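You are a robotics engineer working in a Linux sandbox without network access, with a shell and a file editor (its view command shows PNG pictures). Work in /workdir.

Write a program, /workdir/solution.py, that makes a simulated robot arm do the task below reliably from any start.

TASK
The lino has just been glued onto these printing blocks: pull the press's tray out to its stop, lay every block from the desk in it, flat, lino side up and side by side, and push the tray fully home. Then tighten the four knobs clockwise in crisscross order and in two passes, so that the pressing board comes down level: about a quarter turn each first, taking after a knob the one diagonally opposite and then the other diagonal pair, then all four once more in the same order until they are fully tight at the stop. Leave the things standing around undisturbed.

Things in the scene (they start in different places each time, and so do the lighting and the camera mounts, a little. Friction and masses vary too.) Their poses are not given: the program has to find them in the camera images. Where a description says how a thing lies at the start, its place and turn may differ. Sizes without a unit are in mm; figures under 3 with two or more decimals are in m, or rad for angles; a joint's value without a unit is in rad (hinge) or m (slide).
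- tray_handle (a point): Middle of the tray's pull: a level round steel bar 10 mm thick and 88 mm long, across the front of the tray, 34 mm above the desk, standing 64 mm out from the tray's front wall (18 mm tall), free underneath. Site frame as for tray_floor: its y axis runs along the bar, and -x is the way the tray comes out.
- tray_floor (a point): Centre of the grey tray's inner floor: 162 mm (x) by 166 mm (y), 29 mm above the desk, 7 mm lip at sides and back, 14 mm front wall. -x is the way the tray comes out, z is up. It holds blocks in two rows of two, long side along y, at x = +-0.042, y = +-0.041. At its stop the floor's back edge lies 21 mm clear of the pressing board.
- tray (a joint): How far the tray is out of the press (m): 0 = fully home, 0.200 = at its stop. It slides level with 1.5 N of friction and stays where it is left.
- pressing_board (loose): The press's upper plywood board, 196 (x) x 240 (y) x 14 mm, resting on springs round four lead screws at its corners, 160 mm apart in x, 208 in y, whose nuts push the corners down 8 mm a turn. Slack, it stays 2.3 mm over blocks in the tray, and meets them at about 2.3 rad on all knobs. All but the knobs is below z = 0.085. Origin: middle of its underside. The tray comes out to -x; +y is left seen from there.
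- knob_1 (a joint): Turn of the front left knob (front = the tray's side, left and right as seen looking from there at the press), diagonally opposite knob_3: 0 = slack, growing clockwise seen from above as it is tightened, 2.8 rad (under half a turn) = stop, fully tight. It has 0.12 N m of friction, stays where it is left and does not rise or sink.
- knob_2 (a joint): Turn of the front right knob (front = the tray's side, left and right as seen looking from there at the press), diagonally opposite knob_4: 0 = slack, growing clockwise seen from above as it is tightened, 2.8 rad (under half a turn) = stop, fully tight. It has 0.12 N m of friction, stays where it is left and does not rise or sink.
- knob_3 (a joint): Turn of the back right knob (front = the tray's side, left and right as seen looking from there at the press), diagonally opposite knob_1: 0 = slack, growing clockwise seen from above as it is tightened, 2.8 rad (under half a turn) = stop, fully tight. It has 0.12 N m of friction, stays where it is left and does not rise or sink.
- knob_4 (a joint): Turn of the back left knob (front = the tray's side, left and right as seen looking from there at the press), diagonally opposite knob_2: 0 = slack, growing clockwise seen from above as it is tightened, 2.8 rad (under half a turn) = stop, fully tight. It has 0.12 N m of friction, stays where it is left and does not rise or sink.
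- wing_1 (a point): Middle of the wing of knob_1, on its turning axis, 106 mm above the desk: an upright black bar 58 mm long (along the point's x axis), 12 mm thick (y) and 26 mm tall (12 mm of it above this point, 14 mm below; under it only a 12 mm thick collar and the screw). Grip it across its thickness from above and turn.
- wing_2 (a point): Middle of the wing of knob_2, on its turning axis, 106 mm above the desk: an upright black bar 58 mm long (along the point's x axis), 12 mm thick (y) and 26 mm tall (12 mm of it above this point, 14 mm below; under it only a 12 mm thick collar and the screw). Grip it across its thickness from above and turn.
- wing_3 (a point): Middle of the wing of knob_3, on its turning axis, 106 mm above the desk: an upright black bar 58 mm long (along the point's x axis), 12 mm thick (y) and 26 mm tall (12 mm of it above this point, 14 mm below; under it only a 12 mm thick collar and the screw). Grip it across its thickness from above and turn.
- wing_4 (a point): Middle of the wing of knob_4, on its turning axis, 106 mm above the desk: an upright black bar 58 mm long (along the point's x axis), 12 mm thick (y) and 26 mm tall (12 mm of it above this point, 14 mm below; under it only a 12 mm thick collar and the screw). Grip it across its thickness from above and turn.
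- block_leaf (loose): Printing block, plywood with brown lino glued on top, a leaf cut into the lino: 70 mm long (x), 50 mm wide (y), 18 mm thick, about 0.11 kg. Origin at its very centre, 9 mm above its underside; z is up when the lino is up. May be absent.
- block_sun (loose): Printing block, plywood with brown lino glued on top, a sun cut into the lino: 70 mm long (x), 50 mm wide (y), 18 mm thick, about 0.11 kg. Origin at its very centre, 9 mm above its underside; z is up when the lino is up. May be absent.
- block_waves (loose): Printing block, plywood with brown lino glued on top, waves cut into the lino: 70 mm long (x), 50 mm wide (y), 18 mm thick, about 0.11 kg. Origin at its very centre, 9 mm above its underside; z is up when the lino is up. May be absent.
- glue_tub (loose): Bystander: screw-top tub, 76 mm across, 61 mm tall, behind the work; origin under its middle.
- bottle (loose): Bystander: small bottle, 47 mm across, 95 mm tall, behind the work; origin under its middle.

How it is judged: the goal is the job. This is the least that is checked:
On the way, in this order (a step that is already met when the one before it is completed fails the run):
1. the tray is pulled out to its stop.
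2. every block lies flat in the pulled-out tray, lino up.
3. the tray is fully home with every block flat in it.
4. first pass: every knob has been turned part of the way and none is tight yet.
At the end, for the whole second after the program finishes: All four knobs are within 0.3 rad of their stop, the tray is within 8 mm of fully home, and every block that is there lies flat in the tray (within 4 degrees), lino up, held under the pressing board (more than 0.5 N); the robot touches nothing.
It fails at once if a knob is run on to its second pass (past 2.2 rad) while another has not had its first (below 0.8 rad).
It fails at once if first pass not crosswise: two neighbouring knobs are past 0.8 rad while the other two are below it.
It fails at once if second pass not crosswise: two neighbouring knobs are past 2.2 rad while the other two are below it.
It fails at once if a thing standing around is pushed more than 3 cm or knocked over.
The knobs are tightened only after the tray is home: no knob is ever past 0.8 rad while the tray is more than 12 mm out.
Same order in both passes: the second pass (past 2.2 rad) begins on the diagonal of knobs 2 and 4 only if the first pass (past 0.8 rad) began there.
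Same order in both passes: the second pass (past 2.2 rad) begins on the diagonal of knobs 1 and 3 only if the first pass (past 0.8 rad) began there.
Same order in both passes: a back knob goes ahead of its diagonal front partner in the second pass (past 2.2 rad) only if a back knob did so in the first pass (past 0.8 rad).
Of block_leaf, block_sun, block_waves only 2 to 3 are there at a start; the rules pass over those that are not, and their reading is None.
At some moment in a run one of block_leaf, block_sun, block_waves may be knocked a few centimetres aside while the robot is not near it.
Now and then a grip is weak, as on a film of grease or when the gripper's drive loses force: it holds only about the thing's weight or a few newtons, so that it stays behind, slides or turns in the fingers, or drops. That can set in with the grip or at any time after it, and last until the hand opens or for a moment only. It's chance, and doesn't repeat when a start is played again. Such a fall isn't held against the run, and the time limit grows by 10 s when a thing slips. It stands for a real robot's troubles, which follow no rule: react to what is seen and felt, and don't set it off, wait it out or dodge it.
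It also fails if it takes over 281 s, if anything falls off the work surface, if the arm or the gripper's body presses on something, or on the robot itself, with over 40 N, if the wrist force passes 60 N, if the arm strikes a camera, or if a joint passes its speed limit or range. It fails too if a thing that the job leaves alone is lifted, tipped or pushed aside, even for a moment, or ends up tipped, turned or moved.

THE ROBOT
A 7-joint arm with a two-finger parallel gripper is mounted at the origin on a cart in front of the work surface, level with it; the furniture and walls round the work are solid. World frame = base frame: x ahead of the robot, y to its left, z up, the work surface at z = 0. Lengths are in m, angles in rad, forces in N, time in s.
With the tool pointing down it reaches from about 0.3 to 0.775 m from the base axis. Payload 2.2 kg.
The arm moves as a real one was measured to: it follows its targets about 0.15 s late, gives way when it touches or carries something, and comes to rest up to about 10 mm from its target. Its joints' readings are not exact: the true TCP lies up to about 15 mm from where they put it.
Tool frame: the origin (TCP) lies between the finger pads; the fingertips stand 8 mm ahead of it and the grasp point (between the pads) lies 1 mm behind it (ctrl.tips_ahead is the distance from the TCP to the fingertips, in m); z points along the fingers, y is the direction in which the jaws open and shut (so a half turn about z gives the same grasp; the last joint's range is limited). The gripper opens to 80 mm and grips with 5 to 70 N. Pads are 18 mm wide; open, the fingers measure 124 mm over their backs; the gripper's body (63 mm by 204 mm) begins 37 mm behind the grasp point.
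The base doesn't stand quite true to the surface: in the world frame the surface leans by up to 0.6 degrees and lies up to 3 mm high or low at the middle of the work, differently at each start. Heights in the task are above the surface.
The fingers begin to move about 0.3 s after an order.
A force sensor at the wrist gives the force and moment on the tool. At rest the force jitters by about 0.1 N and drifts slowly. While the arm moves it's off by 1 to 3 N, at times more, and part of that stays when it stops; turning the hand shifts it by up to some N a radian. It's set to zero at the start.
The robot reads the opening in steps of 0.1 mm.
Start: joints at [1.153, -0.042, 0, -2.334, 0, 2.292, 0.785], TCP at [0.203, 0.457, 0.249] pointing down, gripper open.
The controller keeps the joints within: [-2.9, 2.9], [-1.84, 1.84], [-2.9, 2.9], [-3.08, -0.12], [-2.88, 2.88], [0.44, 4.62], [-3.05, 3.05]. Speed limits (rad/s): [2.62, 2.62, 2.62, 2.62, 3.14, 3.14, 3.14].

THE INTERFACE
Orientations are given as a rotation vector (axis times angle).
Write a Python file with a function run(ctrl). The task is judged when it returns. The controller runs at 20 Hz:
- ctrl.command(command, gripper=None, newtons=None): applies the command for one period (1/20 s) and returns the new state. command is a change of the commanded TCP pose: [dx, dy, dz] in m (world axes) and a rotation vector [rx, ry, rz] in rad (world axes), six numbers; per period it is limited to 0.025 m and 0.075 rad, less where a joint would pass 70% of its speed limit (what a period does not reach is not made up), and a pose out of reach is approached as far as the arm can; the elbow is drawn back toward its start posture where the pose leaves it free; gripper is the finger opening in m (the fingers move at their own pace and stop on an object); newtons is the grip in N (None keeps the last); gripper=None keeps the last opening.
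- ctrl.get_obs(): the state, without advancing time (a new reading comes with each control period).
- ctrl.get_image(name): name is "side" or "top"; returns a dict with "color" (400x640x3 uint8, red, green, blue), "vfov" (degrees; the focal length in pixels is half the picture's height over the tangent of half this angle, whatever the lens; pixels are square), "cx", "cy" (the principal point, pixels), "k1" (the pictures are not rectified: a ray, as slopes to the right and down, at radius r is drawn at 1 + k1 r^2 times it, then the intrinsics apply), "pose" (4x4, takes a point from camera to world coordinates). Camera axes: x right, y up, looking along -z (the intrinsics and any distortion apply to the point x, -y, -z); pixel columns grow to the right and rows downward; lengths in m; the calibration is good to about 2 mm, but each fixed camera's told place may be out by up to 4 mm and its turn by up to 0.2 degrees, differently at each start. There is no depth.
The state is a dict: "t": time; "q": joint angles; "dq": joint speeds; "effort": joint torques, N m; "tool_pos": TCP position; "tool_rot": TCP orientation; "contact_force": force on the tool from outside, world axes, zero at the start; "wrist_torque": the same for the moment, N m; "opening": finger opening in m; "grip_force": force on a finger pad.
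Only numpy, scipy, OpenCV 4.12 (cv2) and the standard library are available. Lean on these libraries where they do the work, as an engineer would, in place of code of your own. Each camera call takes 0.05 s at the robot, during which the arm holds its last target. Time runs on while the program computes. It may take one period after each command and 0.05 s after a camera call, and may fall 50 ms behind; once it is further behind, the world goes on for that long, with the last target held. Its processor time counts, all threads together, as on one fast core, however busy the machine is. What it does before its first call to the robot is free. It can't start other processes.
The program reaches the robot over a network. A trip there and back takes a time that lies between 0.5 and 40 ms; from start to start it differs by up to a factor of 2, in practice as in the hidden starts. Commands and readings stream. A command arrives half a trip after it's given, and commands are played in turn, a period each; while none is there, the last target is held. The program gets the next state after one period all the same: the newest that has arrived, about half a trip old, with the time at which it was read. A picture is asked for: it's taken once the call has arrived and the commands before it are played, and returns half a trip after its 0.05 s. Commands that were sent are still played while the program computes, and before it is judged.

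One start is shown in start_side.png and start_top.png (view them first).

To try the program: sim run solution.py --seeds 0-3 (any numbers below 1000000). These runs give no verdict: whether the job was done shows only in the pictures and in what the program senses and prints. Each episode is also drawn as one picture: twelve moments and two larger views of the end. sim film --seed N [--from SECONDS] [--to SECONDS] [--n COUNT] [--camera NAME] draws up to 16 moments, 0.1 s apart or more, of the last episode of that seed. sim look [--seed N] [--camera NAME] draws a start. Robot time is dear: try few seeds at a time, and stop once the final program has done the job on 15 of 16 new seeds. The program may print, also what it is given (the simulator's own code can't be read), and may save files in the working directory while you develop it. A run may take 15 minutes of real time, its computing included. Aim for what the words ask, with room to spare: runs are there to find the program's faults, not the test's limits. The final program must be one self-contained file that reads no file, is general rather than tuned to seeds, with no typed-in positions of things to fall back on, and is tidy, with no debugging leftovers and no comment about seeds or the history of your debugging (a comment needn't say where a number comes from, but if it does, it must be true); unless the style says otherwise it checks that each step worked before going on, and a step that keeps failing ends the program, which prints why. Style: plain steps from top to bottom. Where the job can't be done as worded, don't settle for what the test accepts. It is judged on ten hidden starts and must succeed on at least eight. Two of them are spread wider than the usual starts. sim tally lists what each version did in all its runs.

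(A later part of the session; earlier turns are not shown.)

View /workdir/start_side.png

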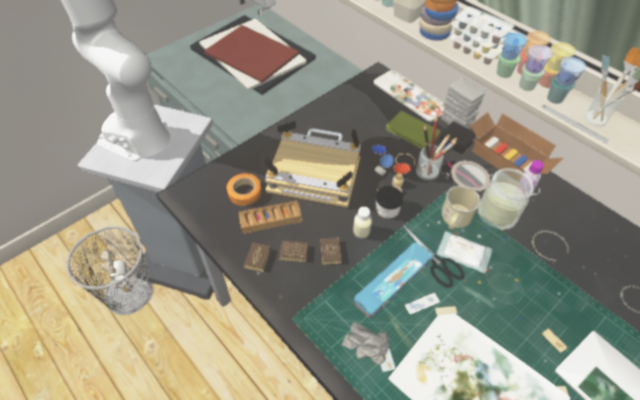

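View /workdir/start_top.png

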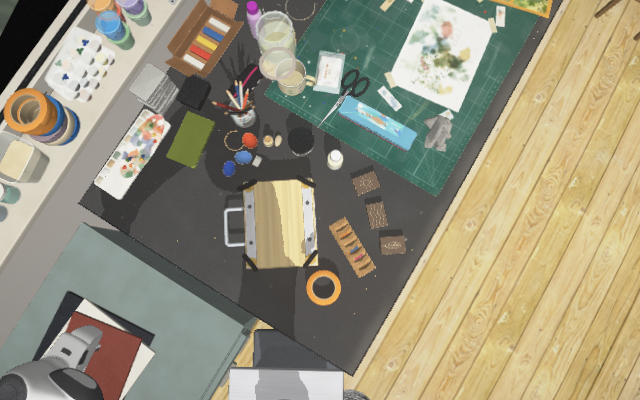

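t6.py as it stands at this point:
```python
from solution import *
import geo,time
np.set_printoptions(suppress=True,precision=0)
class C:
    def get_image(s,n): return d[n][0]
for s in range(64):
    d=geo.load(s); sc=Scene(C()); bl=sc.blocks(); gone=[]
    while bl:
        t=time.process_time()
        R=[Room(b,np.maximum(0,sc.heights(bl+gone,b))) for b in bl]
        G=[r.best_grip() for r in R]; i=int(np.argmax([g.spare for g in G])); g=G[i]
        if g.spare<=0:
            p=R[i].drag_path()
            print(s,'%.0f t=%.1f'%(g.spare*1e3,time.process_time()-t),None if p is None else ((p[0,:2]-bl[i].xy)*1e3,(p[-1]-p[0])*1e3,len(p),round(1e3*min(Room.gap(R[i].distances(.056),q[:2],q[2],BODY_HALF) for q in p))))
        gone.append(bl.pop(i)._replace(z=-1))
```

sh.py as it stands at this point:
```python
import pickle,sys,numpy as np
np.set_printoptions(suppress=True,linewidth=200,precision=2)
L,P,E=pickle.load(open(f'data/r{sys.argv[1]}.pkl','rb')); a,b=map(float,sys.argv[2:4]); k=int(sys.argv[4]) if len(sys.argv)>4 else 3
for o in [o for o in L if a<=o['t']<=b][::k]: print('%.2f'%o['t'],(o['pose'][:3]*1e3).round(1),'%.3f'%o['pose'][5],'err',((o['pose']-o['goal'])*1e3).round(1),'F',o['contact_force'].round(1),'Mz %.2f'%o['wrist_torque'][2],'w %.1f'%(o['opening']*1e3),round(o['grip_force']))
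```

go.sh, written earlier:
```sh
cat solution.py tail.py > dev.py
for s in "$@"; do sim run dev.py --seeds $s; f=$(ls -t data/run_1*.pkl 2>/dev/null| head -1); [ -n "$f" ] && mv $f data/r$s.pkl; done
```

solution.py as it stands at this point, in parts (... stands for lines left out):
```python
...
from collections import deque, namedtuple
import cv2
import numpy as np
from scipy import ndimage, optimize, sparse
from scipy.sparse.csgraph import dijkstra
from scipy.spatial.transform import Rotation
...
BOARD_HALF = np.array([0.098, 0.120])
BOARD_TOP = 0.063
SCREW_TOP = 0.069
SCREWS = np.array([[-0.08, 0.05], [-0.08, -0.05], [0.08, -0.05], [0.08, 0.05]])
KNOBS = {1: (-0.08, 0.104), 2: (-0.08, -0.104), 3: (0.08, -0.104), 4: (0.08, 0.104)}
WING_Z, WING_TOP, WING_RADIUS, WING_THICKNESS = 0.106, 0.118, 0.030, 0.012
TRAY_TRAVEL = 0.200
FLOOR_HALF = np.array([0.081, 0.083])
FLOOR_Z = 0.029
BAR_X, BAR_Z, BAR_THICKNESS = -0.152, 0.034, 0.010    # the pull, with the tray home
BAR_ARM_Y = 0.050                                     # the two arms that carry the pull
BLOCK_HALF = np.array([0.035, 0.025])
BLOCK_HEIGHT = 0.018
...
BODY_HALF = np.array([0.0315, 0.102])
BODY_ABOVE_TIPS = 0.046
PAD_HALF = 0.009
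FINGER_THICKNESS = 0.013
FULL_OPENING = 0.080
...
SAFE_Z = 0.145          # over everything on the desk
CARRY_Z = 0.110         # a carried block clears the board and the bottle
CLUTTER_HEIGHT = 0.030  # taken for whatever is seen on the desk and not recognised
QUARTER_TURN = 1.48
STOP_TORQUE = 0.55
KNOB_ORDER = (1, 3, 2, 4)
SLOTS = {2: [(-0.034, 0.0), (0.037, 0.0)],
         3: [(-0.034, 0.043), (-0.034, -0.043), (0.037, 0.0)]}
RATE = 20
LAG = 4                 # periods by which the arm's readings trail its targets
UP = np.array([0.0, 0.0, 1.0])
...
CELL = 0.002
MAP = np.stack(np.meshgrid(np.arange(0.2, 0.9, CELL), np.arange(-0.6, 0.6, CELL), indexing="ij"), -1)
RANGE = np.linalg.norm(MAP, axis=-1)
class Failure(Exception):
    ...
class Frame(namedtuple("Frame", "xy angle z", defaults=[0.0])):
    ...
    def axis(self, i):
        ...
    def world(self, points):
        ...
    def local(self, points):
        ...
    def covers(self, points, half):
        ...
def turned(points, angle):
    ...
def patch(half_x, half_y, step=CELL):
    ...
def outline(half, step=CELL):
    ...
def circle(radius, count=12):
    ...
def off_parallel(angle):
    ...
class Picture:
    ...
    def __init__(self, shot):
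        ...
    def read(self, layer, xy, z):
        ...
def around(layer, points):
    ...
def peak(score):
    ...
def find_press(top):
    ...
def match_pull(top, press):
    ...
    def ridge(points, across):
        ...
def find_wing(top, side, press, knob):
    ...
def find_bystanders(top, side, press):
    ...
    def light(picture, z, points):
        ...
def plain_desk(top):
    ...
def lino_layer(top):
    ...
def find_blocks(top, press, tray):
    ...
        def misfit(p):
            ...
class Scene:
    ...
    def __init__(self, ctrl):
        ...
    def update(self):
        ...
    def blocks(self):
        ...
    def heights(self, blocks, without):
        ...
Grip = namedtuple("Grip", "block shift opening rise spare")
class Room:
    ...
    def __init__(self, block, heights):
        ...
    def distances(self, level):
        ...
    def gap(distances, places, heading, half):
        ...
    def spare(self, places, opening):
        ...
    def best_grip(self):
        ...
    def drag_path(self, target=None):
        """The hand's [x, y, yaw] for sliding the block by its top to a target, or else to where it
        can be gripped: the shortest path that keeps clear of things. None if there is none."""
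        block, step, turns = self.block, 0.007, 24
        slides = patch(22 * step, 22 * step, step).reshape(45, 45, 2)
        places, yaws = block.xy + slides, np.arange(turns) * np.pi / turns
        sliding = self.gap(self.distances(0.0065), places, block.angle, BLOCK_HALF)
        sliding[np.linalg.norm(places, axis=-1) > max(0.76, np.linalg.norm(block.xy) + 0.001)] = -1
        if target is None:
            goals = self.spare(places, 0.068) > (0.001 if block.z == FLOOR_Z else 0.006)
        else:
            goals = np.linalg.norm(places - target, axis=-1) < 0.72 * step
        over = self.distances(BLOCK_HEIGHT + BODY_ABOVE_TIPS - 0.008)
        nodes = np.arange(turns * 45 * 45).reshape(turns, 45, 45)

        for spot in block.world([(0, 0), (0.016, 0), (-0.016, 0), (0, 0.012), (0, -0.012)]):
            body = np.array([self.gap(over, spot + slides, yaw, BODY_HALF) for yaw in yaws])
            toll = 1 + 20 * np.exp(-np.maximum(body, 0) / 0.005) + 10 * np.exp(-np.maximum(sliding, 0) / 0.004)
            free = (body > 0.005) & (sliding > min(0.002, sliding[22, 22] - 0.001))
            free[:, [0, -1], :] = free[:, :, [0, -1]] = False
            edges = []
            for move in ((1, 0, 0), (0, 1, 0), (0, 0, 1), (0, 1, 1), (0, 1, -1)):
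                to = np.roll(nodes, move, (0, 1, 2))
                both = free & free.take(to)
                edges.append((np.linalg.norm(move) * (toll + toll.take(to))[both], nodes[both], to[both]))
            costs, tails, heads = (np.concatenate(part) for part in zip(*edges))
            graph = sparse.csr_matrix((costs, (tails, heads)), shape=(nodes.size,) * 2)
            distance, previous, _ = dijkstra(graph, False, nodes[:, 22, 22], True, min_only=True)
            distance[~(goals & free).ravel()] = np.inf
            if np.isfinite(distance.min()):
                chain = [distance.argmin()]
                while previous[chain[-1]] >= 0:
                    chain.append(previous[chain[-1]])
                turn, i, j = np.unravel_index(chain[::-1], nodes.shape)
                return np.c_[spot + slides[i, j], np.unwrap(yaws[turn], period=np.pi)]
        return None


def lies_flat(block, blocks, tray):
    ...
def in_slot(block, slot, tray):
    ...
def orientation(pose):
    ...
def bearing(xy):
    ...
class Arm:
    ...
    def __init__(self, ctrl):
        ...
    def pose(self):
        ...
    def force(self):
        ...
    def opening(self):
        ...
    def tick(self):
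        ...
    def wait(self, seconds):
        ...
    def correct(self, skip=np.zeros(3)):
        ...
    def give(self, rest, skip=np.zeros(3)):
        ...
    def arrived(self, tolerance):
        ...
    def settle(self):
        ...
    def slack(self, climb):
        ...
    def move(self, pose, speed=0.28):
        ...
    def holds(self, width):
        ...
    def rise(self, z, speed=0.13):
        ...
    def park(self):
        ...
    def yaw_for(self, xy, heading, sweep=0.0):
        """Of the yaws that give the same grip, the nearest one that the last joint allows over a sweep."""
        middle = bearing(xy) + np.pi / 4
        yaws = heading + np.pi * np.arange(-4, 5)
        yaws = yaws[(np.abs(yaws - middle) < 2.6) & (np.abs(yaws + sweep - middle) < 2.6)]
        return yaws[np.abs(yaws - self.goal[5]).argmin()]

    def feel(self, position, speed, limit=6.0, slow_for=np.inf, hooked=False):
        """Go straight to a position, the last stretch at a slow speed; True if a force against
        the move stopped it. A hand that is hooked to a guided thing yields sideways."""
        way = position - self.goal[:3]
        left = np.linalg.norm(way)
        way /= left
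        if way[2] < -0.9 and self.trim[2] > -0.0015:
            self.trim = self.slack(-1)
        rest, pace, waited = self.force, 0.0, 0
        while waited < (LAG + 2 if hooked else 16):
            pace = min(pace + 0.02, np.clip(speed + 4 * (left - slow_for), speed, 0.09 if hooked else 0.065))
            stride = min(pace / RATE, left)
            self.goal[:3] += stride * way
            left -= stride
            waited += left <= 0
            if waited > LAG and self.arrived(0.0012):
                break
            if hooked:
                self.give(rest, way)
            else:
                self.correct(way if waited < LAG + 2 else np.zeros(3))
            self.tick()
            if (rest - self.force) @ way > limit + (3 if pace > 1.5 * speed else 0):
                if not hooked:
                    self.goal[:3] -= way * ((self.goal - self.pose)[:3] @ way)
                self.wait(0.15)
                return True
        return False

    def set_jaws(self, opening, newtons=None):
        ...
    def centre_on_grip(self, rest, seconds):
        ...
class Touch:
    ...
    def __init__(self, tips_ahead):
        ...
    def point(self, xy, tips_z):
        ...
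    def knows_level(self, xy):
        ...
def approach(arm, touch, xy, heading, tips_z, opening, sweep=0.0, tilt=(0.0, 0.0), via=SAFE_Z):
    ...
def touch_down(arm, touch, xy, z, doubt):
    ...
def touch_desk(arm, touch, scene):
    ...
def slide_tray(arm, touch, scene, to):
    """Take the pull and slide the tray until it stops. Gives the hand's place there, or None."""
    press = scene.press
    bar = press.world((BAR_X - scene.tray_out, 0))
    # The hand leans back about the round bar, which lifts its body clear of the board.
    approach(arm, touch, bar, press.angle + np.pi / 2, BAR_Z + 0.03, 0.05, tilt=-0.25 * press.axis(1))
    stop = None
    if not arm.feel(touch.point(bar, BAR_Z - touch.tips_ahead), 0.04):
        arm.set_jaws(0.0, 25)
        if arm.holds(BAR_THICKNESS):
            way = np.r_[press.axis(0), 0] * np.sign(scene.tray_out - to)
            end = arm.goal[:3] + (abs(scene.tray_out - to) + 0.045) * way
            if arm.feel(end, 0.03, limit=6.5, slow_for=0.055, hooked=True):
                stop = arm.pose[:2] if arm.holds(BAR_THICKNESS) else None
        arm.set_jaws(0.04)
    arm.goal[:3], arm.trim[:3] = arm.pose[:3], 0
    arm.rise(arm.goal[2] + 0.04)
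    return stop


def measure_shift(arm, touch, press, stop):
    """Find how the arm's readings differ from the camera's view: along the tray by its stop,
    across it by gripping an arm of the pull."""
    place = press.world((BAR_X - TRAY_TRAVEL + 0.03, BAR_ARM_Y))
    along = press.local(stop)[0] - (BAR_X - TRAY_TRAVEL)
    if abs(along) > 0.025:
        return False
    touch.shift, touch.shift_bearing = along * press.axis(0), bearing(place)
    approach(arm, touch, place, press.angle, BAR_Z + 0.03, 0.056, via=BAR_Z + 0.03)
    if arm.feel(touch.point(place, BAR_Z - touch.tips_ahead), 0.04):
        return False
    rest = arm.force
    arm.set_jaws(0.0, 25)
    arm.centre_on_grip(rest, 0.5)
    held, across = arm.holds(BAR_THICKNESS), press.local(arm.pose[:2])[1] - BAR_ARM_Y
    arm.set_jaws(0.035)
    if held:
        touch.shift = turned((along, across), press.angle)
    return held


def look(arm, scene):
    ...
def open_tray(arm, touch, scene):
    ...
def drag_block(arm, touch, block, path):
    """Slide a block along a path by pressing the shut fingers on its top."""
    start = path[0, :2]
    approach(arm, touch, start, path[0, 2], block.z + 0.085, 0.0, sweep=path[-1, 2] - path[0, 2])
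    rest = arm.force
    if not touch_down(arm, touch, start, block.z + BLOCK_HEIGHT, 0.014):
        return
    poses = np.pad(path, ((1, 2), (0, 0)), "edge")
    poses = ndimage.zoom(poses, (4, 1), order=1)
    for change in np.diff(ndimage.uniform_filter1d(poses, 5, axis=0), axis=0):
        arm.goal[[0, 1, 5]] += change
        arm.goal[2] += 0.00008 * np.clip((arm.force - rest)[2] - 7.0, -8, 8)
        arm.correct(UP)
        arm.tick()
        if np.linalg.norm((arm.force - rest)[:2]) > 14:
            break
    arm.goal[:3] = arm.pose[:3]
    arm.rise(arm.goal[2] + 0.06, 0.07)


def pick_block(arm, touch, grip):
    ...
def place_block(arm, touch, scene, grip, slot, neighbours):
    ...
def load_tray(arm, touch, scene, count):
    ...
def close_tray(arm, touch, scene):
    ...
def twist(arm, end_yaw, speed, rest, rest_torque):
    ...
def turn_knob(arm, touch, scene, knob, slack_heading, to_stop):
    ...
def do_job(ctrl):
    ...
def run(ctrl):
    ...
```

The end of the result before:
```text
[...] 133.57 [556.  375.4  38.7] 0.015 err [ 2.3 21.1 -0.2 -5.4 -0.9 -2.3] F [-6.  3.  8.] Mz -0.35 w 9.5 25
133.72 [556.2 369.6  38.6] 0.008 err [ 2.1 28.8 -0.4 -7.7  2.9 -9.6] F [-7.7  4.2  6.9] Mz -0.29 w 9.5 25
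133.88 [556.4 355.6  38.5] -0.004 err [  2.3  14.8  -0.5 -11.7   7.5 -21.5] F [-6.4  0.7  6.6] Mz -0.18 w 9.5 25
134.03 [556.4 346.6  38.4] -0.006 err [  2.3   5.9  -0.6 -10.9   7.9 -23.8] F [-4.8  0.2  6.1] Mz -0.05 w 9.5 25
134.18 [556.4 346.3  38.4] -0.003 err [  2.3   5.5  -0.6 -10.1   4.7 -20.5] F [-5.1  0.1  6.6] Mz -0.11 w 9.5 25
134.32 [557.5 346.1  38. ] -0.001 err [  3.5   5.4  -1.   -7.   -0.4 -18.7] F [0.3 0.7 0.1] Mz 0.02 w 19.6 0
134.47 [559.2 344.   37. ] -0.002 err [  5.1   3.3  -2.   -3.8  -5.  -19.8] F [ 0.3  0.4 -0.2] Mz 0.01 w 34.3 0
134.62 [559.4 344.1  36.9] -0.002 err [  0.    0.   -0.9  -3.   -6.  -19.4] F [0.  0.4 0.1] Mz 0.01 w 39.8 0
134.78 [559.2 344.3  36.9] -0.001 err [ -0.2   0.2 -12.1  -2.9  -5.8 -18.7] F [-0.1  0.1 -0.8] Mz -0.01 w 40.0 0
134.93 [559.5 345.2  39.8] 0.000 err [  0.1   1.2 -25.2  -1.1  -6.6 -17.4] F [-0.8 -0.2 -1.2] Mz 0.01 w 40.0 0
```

```bash
cd /workdir; cat > ed.py <<'E'
s=open('solution.py').read()
def rep(a,b,new):
    global s
    i=s.index(a); j=s.index(b,i); s=s[:i]+new+s[j:]
def sub(a,b):
    global s
    assert s.count(a)==1,(a,s.count(a)); s=s.replace(a,b)
def save(): open('solution.py','w').write(s)
E
python3 - <<'E'
from ed import *
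sub("slow_for=np.inf, hooked=False):","slow_for=np.inf, hooked_rest=None):")
sub('''A hand that is hooked to a guided thing yields sideways."""
''','''A hand that is hooked to a guided thing is given the force it read
        while free, and yields sideways."""
        hooked = hooked_rest is not None
''')
sub("rest, pace, waited = self.force, 0.0, 0","rest, pace, waited = hooked_rest if hooked else self.force, 0.0, 0")
sub('''        arm.set_jaws(0.0, 25)
        if arm.holds(BAR''','''        rest = arm.force
        arm.set_jaws(0.0, 25)
        if arm.holds(BAR''')
sub("limit=6.5, slow_for=0.055, hooked=True","limit=8.0, slow_for=0.055, hooked_rest=rest")
sub('''        for spot in block.world([(0, 0), (0.016, 0), (-0.016, 0), (0, 0.012), (0, -0.012)]):
''','''        for spot in block.world(sorted(patch(0.024, 0.012, 0.012), key=np.linalg.norm)):
            if max(self.gap(over, spot, yaw, BODY_HALF) for yaw in yaws) <= 0.005:
                continue
''')
save()
E
python3 t6.py | grep -E '^(1|60|34|33|49) '; bash go.sh 3
```

```text
1 -6 t=0.3 (array([ -6., -16.]), array([-14., -70.,   0.]), 12, 5)
33 -21 t=0.3 (array([0., 0.]), array([-63., -56., 262.]), 13, 5)
34 -10 t=0.3 (array([-8., -9.]), array([  0., -28.,   0.]), 5, 6)
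49 -4 t=0.4 (array([0., 0.]), array([  0., -28.,   0.]), 5, 35)
49 -46 t=0.2 (array([0., 0.]), array([-28., -63., 393.]), 13, 6)
60 -7 t=0.4 (array([0., 0.]), array([14., 14.,  0.]), 3, 135)
60 -18 t=0.3 (array([-20., -18.]), array([-42., -56.,   0.]), 10, 5)
seed 3: ran (186.83 s, 4.78 s of it while the program computed)
  peaks (forces smoothed over 0.04 s; joint_speed as a share of its limit): {'wrist_N': 17.81, 'joint_speed': 0.49}
  printed:
       0.0 + 0.0 find_blocks  out 15.0 D[ 662.9 -159.3]0 D[ 507.5 -340. ]0 D[ 587.2 -307.7]0
       3.0 + 1.8 touch_down True level 5.0
       4.7 + 9.6 slide_tray [0.5 0.4] 
      14.3 + 5.6 measure_shift True [7.7 4.4]
      22.7 + 0.0 find_blocks  out 201.0 D[ 662.8 -159.5]0 D[ 507.6 -339.7]0 D[ 587.3 -307.7]0
      28.0 + 1.9 touch_down True level 5.0
      22.7 +11.6 pick_block True (array([ 587.3, -307.7]), 0.0, 0, 0.08, 0.003)
      34.2 + 9.9 place_block None ((-0.034, 0.043), array([-34.8,  49.9]))
      46.8 + 0.0 find_blocks  out 201.0 D[ 662.8 -159.4]0 D[ 507.5 -340.1]0 T[-53.6  37.5]0
      46.8 + 8.7 pick_block True (array([ 507.5, -340.1]), 0.0, 0, 0.064, 0.005)
      55.5 + 9.4 place_block None ((-0.034, -0.043), array([-35. , -38.4]))
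      67.4 + 0.0 find_blocks  out 201.0 T[-33.8 -43.2]-1 D[ 662.8 -159.4]0 T[-53.3  37.9]1
      72.0 + 1.9 touch_down True level 6.4
      67.4 + 9.7 drag_block None (array([ 662.8, -159.4]), array([0., 0.]), array([-35., -49.,   0.]), 8)
      80.8 + 0.0 find_blocks  out 201.0 T[-33.6 -43. ]-0 D[ 625.3 -204.8]0 T[-53.2  37.8]1
      80.8 + 8.7 pick_block True (array([ 625.3, -204.8]), 0.0, 0, 0.08, 0.007)
      89.5 + 6.5 place_block None ((0.037, 0.0), array([36.7,  3.2]))
      98.7 + 0.0 find_blocks  out 201.0 T[34.9 -3.1]-0 T[-33.8 -43.3]-1 T[-53.2  37.8]1
      98.7 + 9.9 slide_tray [0.6 0.2] 
      98.7 +12.6 close_tray True out 0.5
     111.3 + 8.5 turn_knob None k1 done 1.46
     119.8 + 8.6 turn_knob None k3 done 1.45
     128.4 + 7.4 turn_knob None k2 done 1.45
     135.9 + 9.0 turn_knob None k4 done 1.44
     144.8 + 8.6 turn_knob None k1 done 2.74
     153.4 + 9.1 turn_knob None k3 done 2.61
     162.5 + 9.7 turn_knob None k2 done 2.69
     172.2 + 8.6 turn_knob None k4 done 2.65
    Done: 3 blocks are in the press and all four knobs are at their stops.
    end wings [ 27.4 130.9  67.9 171.4] tray 0.5 bottle moved [0. 2.] qmax 2.44
seed 3 drawn, picture: /workdir/pics/film_71_3.png
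1 run
```

View /workdir/pics/film_71_3.png

```bash
cd /workdir; python3 sh.py 3 172.2 181 2; echo; python3 sh.py 3 72 77.5 3
```

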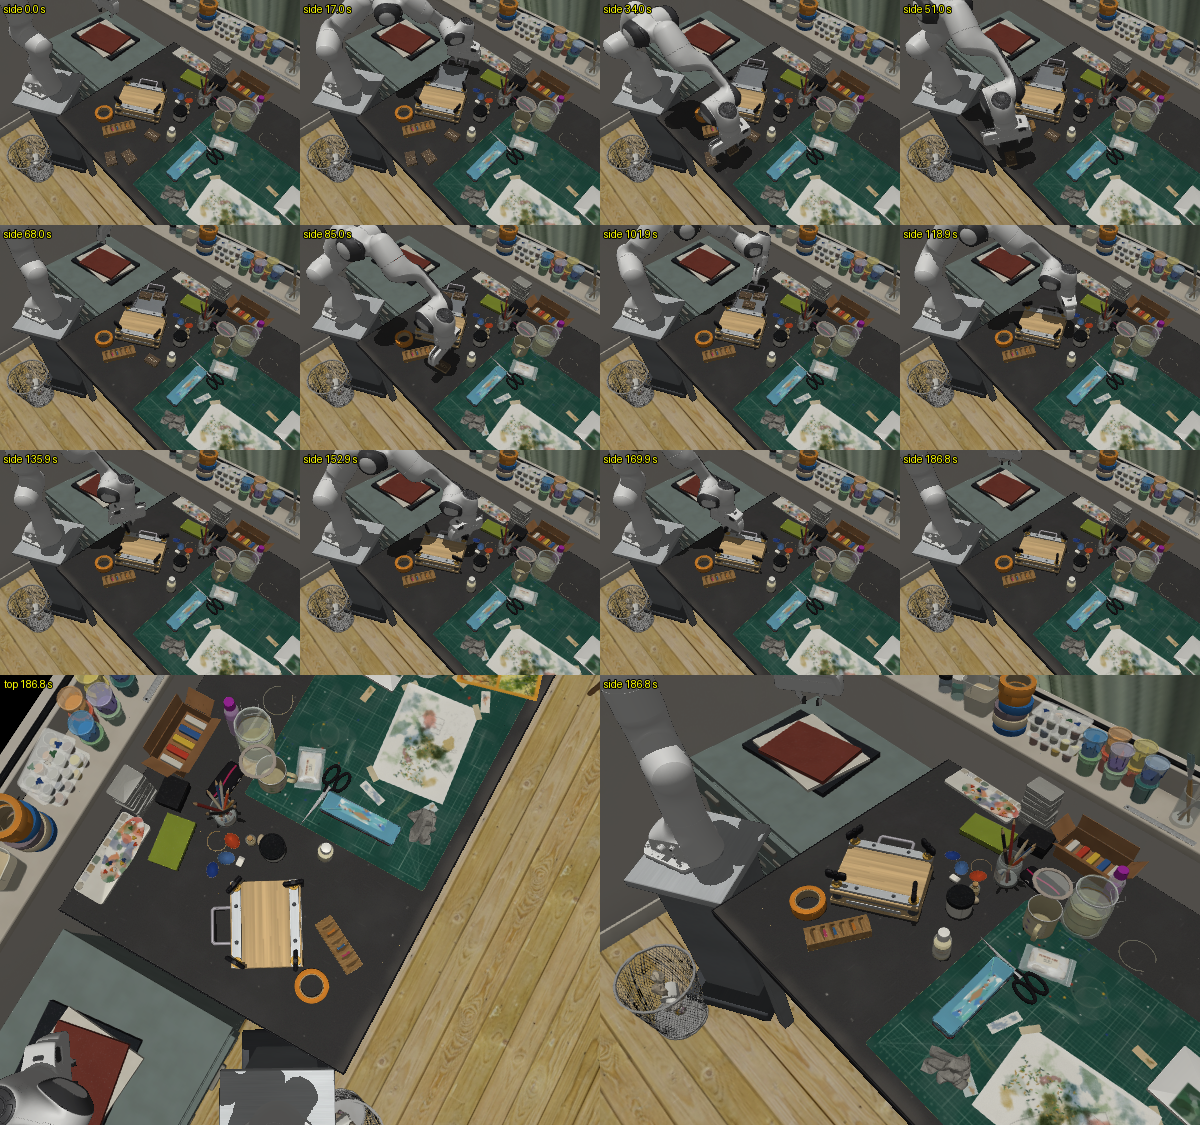

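```text
172.23 [450.1  98.8 140.8] 1.024 err [ 0.1  1.1 -8.5 -7.7 -6.8  2.3] F [0.2 0.3 0.6] Mz 0.00 w 34.0 0
172.33 [449.6  98.8 147.9] 1.023 err [-6.2  5.2 -1.4 -6.9 -6.1 34.5] F [0.2 1.4 0.2] Mz 0.00 w 34.0 0
172.43 [449.5  97.9 150.3] 1.021 err [-16.9  11.9   0.9  -6.9  -5.4  93.4] F [0.2 1.2 0.3] Mz 0.02 w 34.0 0
172.53 [451.3  94.  150.9] 1.006 err [-29.8  18.4   1.5  -6.9  -6.9 161.9] F [ 0.4  2.  -0.7] Mz 0.02 w 35.6 0
172.63 [458.6  86.3 154. ] 0.961 err [-40.4  23.5   4.5  -6.9 -14.2 219.2] F [-0.8  0.5  0.1] Mz 0.03 w 39.4 0
172.73 [471.7  75.1 157.3] 0.890 err [-47.6  26.6   7.8  -7.8 -21.4 263.6] F [-2.9  0.1  1.1] Mz 0.02 w 40.0 0
172.83 [488.9  61.3 159. ] 0.798 err [-52.2  28.3   9.4  -9.4 -26.2 295.7] F [-0.9  0.3 -0.9] Mz 0.02 w 40.0 0
172.93 [508.9  46.3 159.1] 0.690 err [-54.6  29.2   9.4 -11.6 -28.8 316.1] F [-1.6  2.5 -0.5] Mz 0.01 w 40.0 0
173.03 [530.6  30.6 158.4] 0.572 err [-55.   29.3   8.5 -13.9 -30.3 324.7] F [ 1.4 -0.4 -0.9] Mz 0.01 w 40.0 0
173.13 [553.2  14.6 157.6] 0.448 err [-53.6  28.4   7.7 -16.2 -31.1 321.4] F [-0.1 -0.7  0.5] Mz 0.00 w 40.0 0
173.23 [575.6  -1.1 157. ] 0.324 err [-50.4  26.2   7.  -18.  -31.6 306.2] F [-0.8 -1.6  1.5] Mz -0.00 w 40.0 0
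173.33 [596.9 -16.  156.4] 0.203 err [-45.5  23.    6.3 -19.2 -31.5 279. ] F [1.5 1.  0.3] Mz -0.00 w 40.0 0
173.43 [616.5 -29.4 155.6] 0.091 err [-38.7  18.7   5.5 -19.6 -30.9 239.8] F [1.2 2.2 0.5] Mz -0.01 w 40.0 0
173.53 [633.5 -40.6 154.6] -0.008 err [-30.   13.4   4.5 -19.4 -29.7 188.8] F [ 0.3 -0.5  0.1] Mz -0.01 w 40.0 0
173.63 [647.4 -49.2 153.3] -0.087 err [-19.1   6.9   3.2 -18.7 -27.7 125.8] F [ 0.7 -1.1 -0.1] Mz -0.01 w 40.0 0
173.73 [657.2 -54.8 151.9] -0.144 err [ -9.2   1.3   1.8 -18.  -24.9  69.2] F [ 1.6 -0.5 -0. ] Mz -0.01 w 40.0 0
173.83 [662.4 -57.3 150.5] -0.175 err [ -4.1  -1.2   0.4 -18.9 -21.   38.8] F [ 1.4 -0.1 -0.2] Mz 0.00 w 40.0 0
173.93 [664.  -57.3 149.8] -0.188 err [ -2.4  -1.1  -0.3 -18.9 -18.1  25.7] F [0.8 0.6 0.2] Mz 0.00 w 40.0 0
174.03 [664.3 -56.1 150. ] -0.193 err [ -2.1  -0.   -0.1 -17.1 -17.   19.9] F [1.  0.1 0.1] Mz 0.01 w 40.0 0
174.13 [664.3 -55.3 150.4] -0.199 err [ -2.1   0.8   3.2 -13.5 -14.4  14.2] F [0.5 0.3 0.2] Mz -0.00 w 40.0 0
174.23 [665.  -55.4 150.5] -0.202 err [ -1.5   0.8   8.4  -9.6 -14.2  10.8] F [1.  0.4 0.1] Mz -0.00 w 40.0 0
174.33 [665.6 -55.7 147.6] -0.204 err [ -0.8   0.4  10.4  -6.  -11.9   9. ] F [ 0.7  0.9 -0.4] Mz 0.00 w 40.0 0
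174.43 [665.7 -56.1 141.7] -0.207 err [-0.7  0.   9.6 -2.6 -5.6  6.1] F [-0.1 -0.3  0.1] Mz -0.00 w 40.0 0
174.53 [666.  -56.2 135.4] -0.210 err [-0.5 -0.1  8.3  0.7  0.9  2.9] F [ 0.7 -0.4  0.1] Mz -0.00 w 40.0 0
174.63 [666.2 -56.  129.9] -0.213 err [-0.2  0.1  7.8  3.8  6.5  0.1] F [0.6 0.8 0.4] Mz 0.00 w 40.0 0
174.73 [666.1 -55.7 125.2] -0.216 err [-0.3  0.4  8.1  6.8 11.6 -2.3] F [0.4 0.6 0.4] Mz 0.01 w 40.0 0
174.83 [665.8 -55.3 120.8] -0.217 err [-0.6  0.8  8.6  9.3 15.2 -4. ] F [0.2 0.2 0.7] Mz 0.00 w 40.0 0
174.93 [666.1 -55.2 116.2] -0.218 err [-0.4  0.9  5.  10.7 14.  -5.2] F [ 0.5  0.6 -0.2] Mz 0.00 w 40.0 0
175.03 [666.8 -55.2 111.5] -0.219 err [ 0.3  0.9  0.3 10.9 10.3 -5.6] F [ 0.3  0.2 -1. ] Mz -0.00 w 40.0 0
175.13 [667.7 -55.5 108.7] -0.218 err [ 1.2  0.6 -2.5  8.6  6.  -4.8] F [ 0.2  0.3 -0.1] Mz 0.00 w 40.0 0
175.23 [668.6 -55.9 108.5] -0.217 err [ 2.1  0.3 -2.6  5.4  1.8 -3.5] F [0.6 0.2 0.3] Mz -0.00 w 40.0 0
175.33 [669.2 -56.2 108.7] -0.215 err [ 2.8 -0.  -2.4  2.3 -1.  -2.1] F [0.2 0.  0.4] Mz -0.01 w 40.0 0
175.43 [669.5 -56.3 108.8] -0.214 err [ 3.  -0.2 -2.4 -0.2 -2.  -0.8] F [ 0.3  0.3 -0. ] Mz 0.01 w 40.0 0
175.53 [669.5 -56.5 108.7] -0.213 err [ 3.  -0.4 -2.4 -1.9 -1.9  0. ] F [0.3 0.4 0.2] Mz 0.01 w 40.0 0
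175.63 [669.4 -56.6 108.6] -0.213 err [ 3.  -0.5 -2.6 -2.7 -1.5  0.5] F [0.3 0.4 0.2] Mz 0.01 w 40.0 0
175.73 [669.4 -56.7 108.5] -0.213 err [ 2.9 -0.5 -2.7 -2.8 -1.2  0.7] F [ 0.3  0.3 -0. ] Mz -0.00 w 40.0 0
175.83 [669.3 -56.7 108.3] -0.213 err [ 2.9 -0.6 -2.8 -2.6 -1.   0.7] F [ 0.4 -0.1  0. ] Mz -0.01 w 40.0 0
175.93 [669.3 -56.7 108.2] -0.213 err [ 2.8 -0.6 -2.9 -2.4 -0.7  0.7] F [0.5 0.1 0.1] Mz 0.01 w 40.0 0
176.03 [669.2 -56.7 108.2] -0.213 err [ 2.8 -0.6 -2.9 -2.3 -0.6  0.7] F [0.2 0.2 0. ] Mz 0.01 w 34.5 0
176.13 [669.2 -56.7 108.2] -0.213 err [ 2.8 -0.6 -2.9 -2.2 -0.6  0.7] F [0.4 0.1 0.1] Mz -0.00 w 25.1 0
176.23 [669.3 -56.7 108.3] -0.213 err [ 2.8 -0.6 -2.9 -2.2 -0.6  0.7] F [-3.3 -3.2  1.9] Mz -0.02 w 15.2 2
176.33 [668.6 -60.6 108.2] -0.214 err [ 2.1 -4.5 -2.9 -7.   0.6 -0.8] F [-1.2 -3.2 -0.5] Mz -0.01 w 11.7 60
176.43 [668.5 -60.4 108.2] -0.214 err [ 2.1 -4.3 -3.  -6.7  0.7 -0.7] F [-0.8 -2.1  0.3] Mz -0.01 w 11.7 60
176.53 [668.5 -60.5 108.2] -0.214 err [ 2.5 -3.4 -3.  -7.1  0.8 -0.7] F [-0.6 -2.2  0. ] Mz -0.01 w 11.7 60
176.63 [668.5 -60.5 108.2] -0.214 err [ 2.7 -2.6 -3.  -7.3  0.8 -0.8] F [-0.3 -1.6  0.1] Mz -0.01 w 11.7 60
176.73 [668.5 -60.5 108.2] -0.214 err [ 2.9 -2.1 -2.9 -6.7  1.1 89.2] F [-0.2 -1.2 -0. ] Mz 0.05 w 11.7 60
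176.83 [668.5 -60.6 108.2] -0.225 err [  3.1  -1.6  -2.9  -5.9   1.2 168.6] F [-1.5 -1.3  0.3] Mz 0.18 w 11.7 60
176.93 [668.5 -60.9 108.2] -0.275 err [  4.   -1.3  -3.1  -5.9   1.4 208.6] F [-1.2 -0.8  0.6] Mz 0.17 w 11.7 60
177.03 [668.3 -61.5 108.2] -0.346 err [  4.3  -1.5  -3.3  -6.3   1.7 226.9] F [-0.8  0.5  0.3] Mz 0.18 w 11.7 60
177.13 [668.1 -62.  108.2] -0.427 err [  4.4  -2.1  -3.4  -6.8   2.1 236. ] F [-1.  -0.4 -0.6] Mz 0.16 w 11.7 60
177.23 [667.8 -62.5 108.2] -0.513 err [  4.7  -2.2  -3.2  -7.1   2.5 240.4] F [-1.6 -0.8 -0.4] Mz 0.15 w 11.7 60
177.33 [667.4 -63.  108.2] -0.601 err [  5.   -2.3  -3.2  -6.9   2.6 242.2] F [-1.   0.1  0.3] Mz 0.18 w 11.7 60
177.43 [667.  -63.5 108.2] -0.691 err [  4.9  -2.6  -3.2  -6.6   2.8 242.8] F [-0.6 -0.3 -0.7] Mz 0.17 w 11.7 60
177.53 [666.6 -63.9 108.2] -0.780 err [  4.6  -2.8  -2.9  -6.3   2.8 189.2] F [ 0.2 -1.  -0.1] Mz 0.16 w 11.7 60
177.63 [666.2 -64.3 108.2] -0.867 err [  4.3  -2.8  -3.   -6.3   2.8 120.1] F [-1.3 -1.   0.5] Mz 0.14 w 11.7 60
177.73 [665.9 -64.5 108.2] -0.918 err [  4.6  -2.4  -3.1  -7.4   3.1 104.2] F [-1.4 -1.4 -0.6] Mz 0.15 w 11.7 60
177.83 [665.7 -64.7 108.2] -0.953 err [  4.9  -1.9  -2.9  -7.    3.1 104.2] F [-0.7 -0.5 -0.9] Mz 0.15 w 11.7 60
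177.93 [665.5 -64.8 108.1] -0.988 err [  5.   -1.7  -2.6  -6.6   2.6 104.2] F [-0.8 -0.5 -0. ] Mz 0.16 w 11.7 60
178.03 [665.2 -65.  108.1] -1.023 err [  5.3  -1.7  -2.6  -6.3   1.9 104.3] F [-0.5 -0.4  0.2] Mz 0.17 w 11.7 60
178.13 [665.  -65.1 108.1] -1.057 err [  5.4  -1.5  -2.6  -6.1   1.4 104.7] F [-0.7 -0.8  0.4] Mz 0.18 w 11.7 60
178.23 [664.8 -65.2 108.1] -1.092 err [  5.5  -1.2  -2.6  -6.    0.8 105.1] F [ 0.1 -0.2  0.6] Mz 0.19 w 11.7 60
178.33 [664.6 -65.3 108.1] -1.127 err [  5.3  -1.2  -2.7  -6.    0.4 105.5] F [-0.2 -0.  -0.8] Mz 0.19 w 11.7 60
178.43 [664.4 -65.4 108.1] -1.161 err [  5.4  -1.1  -2.4  -5.8   0.2 106. ] F [-0.  -0.2  0.2] Mz 0.22 w 11.7 60
178.53 [664.1 -65.5 108.1] -1.195 err [  5.4  -1.   -2.4  -5.7   0.1 106.6] F [-0.4 -0.4  0.1] Mz 0.23 w 11.7 60
178.63 [663.9 -65.6 108.1] -1.230 err [  5.4  -0.9  -2.4  -5.7   0.1 107.1] F [-1.3 -0.3  0.3] Mz 0.24 w 11.7 60
178.73 [663.7 -65.7 108.1] -1.264 err [  5.7  -0.8  -2.4  -5.6  -0.1 107.6] F [-1.2 -0.3  0.5] Mz 0.24 w 11.7 60
178.83 [663.4 -65.8 108.1] -1.299 err [  5.9  -0.6  -2.5  -5.6  -0.3 108.1] F [-0.5  0.6  0.1] Mz 0.27 w 11.7 60
178.93 [663.2 -65.8 108.1] -1.333 err [  6.   -0.7  -2.5  -5.5  -0.8 108.6] F [-0.9  0.5  0.4] Mz 0.28 w 11.7 60
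179.03 [663.  -65.9 108.1] -1.368 err [  6.1  -0.8  -2.5  -5.5  -1.3 109.1] F [-0.7 -0.1 -0.1] Mz 0.29 w 11.7 60
179.13 [662.7 -65.9 108.1] -1.402 err [  6.2  -0.6  -2.5  -5.6  -1.7 109.6] F [-0.5 -0.1  0.3] Mz 0.57 w 11.7 61
179.23 [662.6 -65.9 108.1] -1.431 err [  6.2  -0.5  -2.5  -5.5  -2.6 -11.9] F [ 0.4  0.  -0.2] Mz 1.04 w 11.8 61
179.33 [662.6 -65.9 108.1] -1.435 err [  6.2  -0.5  -2.3  -5.6  -2.8 -16.2] F [-0.1  0.5 -0.5] Mz 0.69 w 11.7 61
179.43 [662.6 -65.9 108.1] -1.421 err [ 6.3 -0.4 -2.2 -5.6 -3.4 -1.7] F [ 0.2 -0.1 -0.3] Mz 0.48 w 11.7 60
179.53 [662.6 -65.9 108.1] -1.419 err [ 6.3 -0.4 -2.2 -5.7 -4.1 -0.3] F [ 0.4 -0.3 -0.1] Mz 0.48 w 11.7 60
179.63 [662.6 -65.9 108.1] -1.419 err [ 6.3 -0.4 -2.2 -5.7 -4.7 -0.3] F [ 0.3 -0.6  0. ] Mz 0.50 w 11.7 60
179.73 [662.6 -65.9 108. ] -1.420 err [ 6.3 -0.3 -2.2 -4.9 -5.  -0.6] F [ 0.2 -0.5  0.1] Mz 0.50 w 11.7 60
179.83 [662.5 -65.9 108. ] -1.419 err [ 6.2 -0.4 -2.3 -4.  -4.9 -0.2] F [ 0.  -0.   0.3] Mz 0.01 w 17.2 0
179.93 [661.7 -66.2 107.2] -1.418 err [ 5.5 -0.7 -3.  -3.8 -3.1  0.7] F [ 0.2  0.1 -0.1] Mz -0.01 w 26.7 0
180.03 [661.3 -66.3 106.8] -1.417 err [ 5.1 -0.8 -3.5 -3.6 -2.   2.2] F [ 0.5  0.1 -0.2] Mz 0.00 w 33.0 0
180.13 [661.3 -66.2 106.8] -1.415 err [ 0.   0.  -0.7 -3.3 -1.9  4. ] F [ 0.3 -0.  -0.1] Mz 0.01 w 33.9 0
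180.23 [661.4 -66.1 106.9] -1.414 err [ 0.   0.1 -5.7 -2.9 -2.1  5.5] F [ 0.2 -0.2  0. ] Mz -0.00 w 34.0 0
180.33 [661.1 -65.1 106.7] -1.413 err [ -0.2   1.1 -14.4  -0.   -0.6   6.4] F [ 0.1  0.4 -1. ] Mz 0.01 w 34.0 0
180.43 [661.2 -64.3 108.6] -1.412 err [ -0.1   1.9 -22.3   1.3  -0.6   7.1] F [ 0.  -0.3 -0.7] Mz 0.01 w 34.0 0
180.53 [661.7 -64.2 115.8] -1.412 err [  0.4   2.  -24.5   1.5  -2.3   7.4] F [ 1.1  0.6 -0.6] Mz -0.00 w 34.0 0
180.63 [662.  -64.3 127.2] -1.412 err [  0.7   1.9 -20.2   2.3  -3.8   7.3] F [ 0.7 -1.1  0.7] Mz 0.00 w 34.0 0
180.73 [661.9 -64.3 139. ] -1.412 err [  0.5   2.  -11.1   3.5  -4.2   7.2] F [1.1 1.2 0.3] Mz 0.01 w 34.0 0
180.83 [661.4 -64.1 147.8] -1.412 err [ 0.   2.1 -4.2  4.6 -3.3  7.2] F [ 0.2 -0.1  1.1] Mz 0.01 w 34.0 0
180.93 [660.8 -64.  151.5] -1.412 err [-0.5  2.2 -4.9  5.2 -1.6  7.1] F [-0.  -0.1  0.3] Mz -0.00 w 34.0 0

72.03 [ 672.2 -156.5   95.3] 2.488 err [ 0.5  2.3 -2.7  6.8 -1.8  1.1] F [-0.3  0.3 -0.1] Mz -0.00 w 0.4 0
72.17 [ 672.7 -157.4   95.7] 2.492 err [ 1.1  1.4  3.7  6.  -2.5  5.1] F [-0.2  0.1 -0.2] Mz -0.01 w 0.4 0
72.33 [ 672.2 -158.    94.8] 2.493 err [ 0.6  0.8 12.5  5.3 -0.4  5.5] F [-0.5 -0.3 -0.1] Mz -0.01 w 0.4 0
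72.47 [ 670.6 -158.2   87.8] 2.491 err [-1.   0.6 15.4  4.9  5.5  3.6] F [ 0.2 -0.4  0.3] Mz 0.01 w 0.4 0
72.62 [ 669.7 -158.5   76.1] 2.489 err [-1.9  0.3 13.3  1.8  6.6  1.5] F [ 0.5  1.2 -0.4] Mz -0.00 w 0.4 0
72.78 [ 669.5 -158.5   65.5] 2.487 err [-2.1  0.4 12.5 -1.2  4.   0.1] F [-1.2  0.1 -0.6] Mz 0.01 w 0.4 0
72.92 [ 669.6 -158.3   56.6] 2.486 err [-2.   0.5 10.2 -2.5  1.  -0.7] F [-1.1  0.   0.3] Mz 0.00 w 0.4 0
73.08 [ 670.4 -158.6   48.7] 2.486 err [-1.3  0.2  5.9 -2.6 -0.9 -0.7] F [ 0.3 -0.3 -0. ] Mz -0.01 w 0.4 0
73.22 [ 671.7 -159.    44. ] 2.487 err [ 0.1 -0.2  4.5 -1.9 -1.9 -0.5] F [ 0.1  0.5 -0.1] Mz -0.00 w 0.4 0
73.38 [ 672.5 -159.2   41.6] 2.487 err [ 0.9 -0.4  5.4 -0.6 -1.6 -0.3] F [ 0.4 -0.1 -0.3] Mz -0.00 w 0.4 0
73.53 [ 672.4 -159.1   38.6] 2.487 err [ 0.8 -0.3  5.7  0.4 -0.2 -0.1] F [ 0.2  0.1 -0. ] Mz -0.00 w 0.4 0
73.67 [ 672.  -158.9   35. ] 2.487 err [ 0.4 -0.1  5.4  0.5  0.7  0. ] F [-0.1 -0.   0.4] Mz -0.00 w 0.4 0
73.83 [ 671.9 -158.9   32.2] 2.487 err [ 0.3 -0.   5.9 -0.1  0.5  0.2] F [-1.4  0.7  4.7] Mz -0.01 w 0.4 3
73.97 [ 672.1 -158.9   32.2] 2.487 err [ 0.5 -0.1 -0.  -0.3  0.2 -0.1] F [-0.   0.5 -0.2] Mz 0.00 w 0.4 0
74.12 [ 672.6 -159.1   32.6] 2.487 err [ 1.2 -0.   2.1 -0.6 -0.8 -0. ] F [-0.2  0.5 -0. ] Mz 0.01 w 0.4 0
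74.28 [ 672.5 -159.1   32.3] 2.487 err [ 3.8  2.6  3.3 -0.4 -0.5 -0. ] F [0.1 1.1 2.2] Mz -0.01 w 0.4 1
74.42 [ 672.4 -159.8   32.2] 2.487 err [ 7.   6.6  4.3  0.3 -0.8 -0.4] F [-0.3  1.5  3.4] Mz -0.01 w 0.4 2
74.58 [ 671.4 -164.3   32.1] 2.482 err [ 7.1  7.   4.8 -0.7 -1.7 -4.8] F [0.  1.5 5.3] Mz -0.02 w 0.4 3
74.72 [ 670.3 -169.6   32. ] 2.477 err [  9.1   6.7   4.9  -1.2  -3.3 -10.5] F [0.2 2.5 8.3] Mz -0.00 w 0.4 4
74.88 [ 669.3 -173.5   31.8] 2.473 err [ 13.    7.6   4.2  -1.4  -5.5 -14.3] F [1.7 2.9 9.9] Mz -0.02 w 0.4 5
75.03 [ 665.9 -178.4   31.7] 2.470 err [ 14.5   7.6   3.5  -4.   -7.5 -16.8] F [2.3 1.8 9. ] Mz -0.02 w 0.4 5
75.17 [ 659.  -184.7   31.6] 2.474 err [ 12.4   6.2   3.   -4.8  -5.4 -13.4] F [1.7 1.3 8.6] Mz -0.02 w 0.4 4
75.33 [ 651.  -190.1   31.4] 2.480 err [ 9.4  5.6  2.4 -3.  -1.9 -7.1] F [2.3 1.  8.3] Mz -0.01 w 0.4 4
75.47 [ 644.1 -194.    31.3] 2.486 err [ 6.4  6.7  2.1 -0.8  0.7 -1.1] F [1.7 0.9 7.8] Mz -0.01 w 0.4 4
75.62 [ 638.5 -197.3   31.2] 2.490 err [1.9 8.1 2.  0.8 2.1 2.5] F [1.8 0.9 6.9] Mz -0.01 w 0.4 3
75.78 [ 635.4 -200.5   31.2] 2.491 err [-1.2  7.1  1.9  2.2  3.1  3.6] F [0.2 2.1 7. ] Mz -0.02 w 0.4 3
75.92 [ 634.4 -203.1   31.2] 2.490 err [-2.2  4.7  1.9  3.1  2.9  3.1] F [0.3 1.9 7. ] Mz -0.00 w 0.4 3
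76.08 [ 634.1 -204.2   31.2] 2.490 err [-2.5  3.6  1.9  3.1  2.7  2.4] F [0.3 2.3 6.5] Mz -0.01 w 0.4 3
76.22 [ 634.  -205.2   31.2] 2.489 err [-0.1 -0.4 -1.8  2.   2.5  2.4] F [0.6 1.3 5.5] Mz -0.02 w 0.4 3
76.38 [ 634.2 -204.9   31.5] 2.490 err [  0.2  -0.1 -10.    2.5   1.8   3. ] F [ 0.   0.2 -0.4] Mz -0.00 w 0.4 0
76.53 [ 635.8 -203.5   34.3] 2.492 err [  1.8   1.3 -19.8   3.3  -2.1   4.8] F [ 0.5  0.2 -0.9] Mz 0.00 w 0.4 0
76.67 [ 637.8 -203.7   45.4] 2.492 err [  3.8   1.  -22.8   3.3  -5.6   5. ] F [-0.1  0.6 -0.6] Mz 0.01 w 0.4 0
76.83 [ 638.6 -203.7   61.4] 2.492 err [  4.6   1.1 -19.5   4.6  -6.4   5. ] F [ 0.1 -0.3  0.4] Mz -0.00 w 0.4 0
76.97 [ 638.2 -203.2   76.1] 2.492 err [  4.2   1.6 -13.2   6.4  -5.8   5. ] F [1.  0.4 0. ] Mz -0.01 w 0.4 0
77.12 [ 637.3 -202.8   86.6] 2.492 err [ 3.3  2.  -5.7  7.7 -4.8  5. ] F [0.2 0.5 0.2] Mz -0.00 w 0.4 0
77.28 [ 636.3 -202.5   91.1] 2.492 err [  2.3   2.2 -14.7   8.2  -3.5   5.2] F [ 0.1  0.  -0.9] Mz -0.01 w 0.4 0
77.42 [ 636.5 -202.7   96.1] 2.493 err [  2.5   2.  -32.    7.6  -4.1   6.1] F [-0.3  0.2 -1.7] Mz 0.01 w 0.4 0
```

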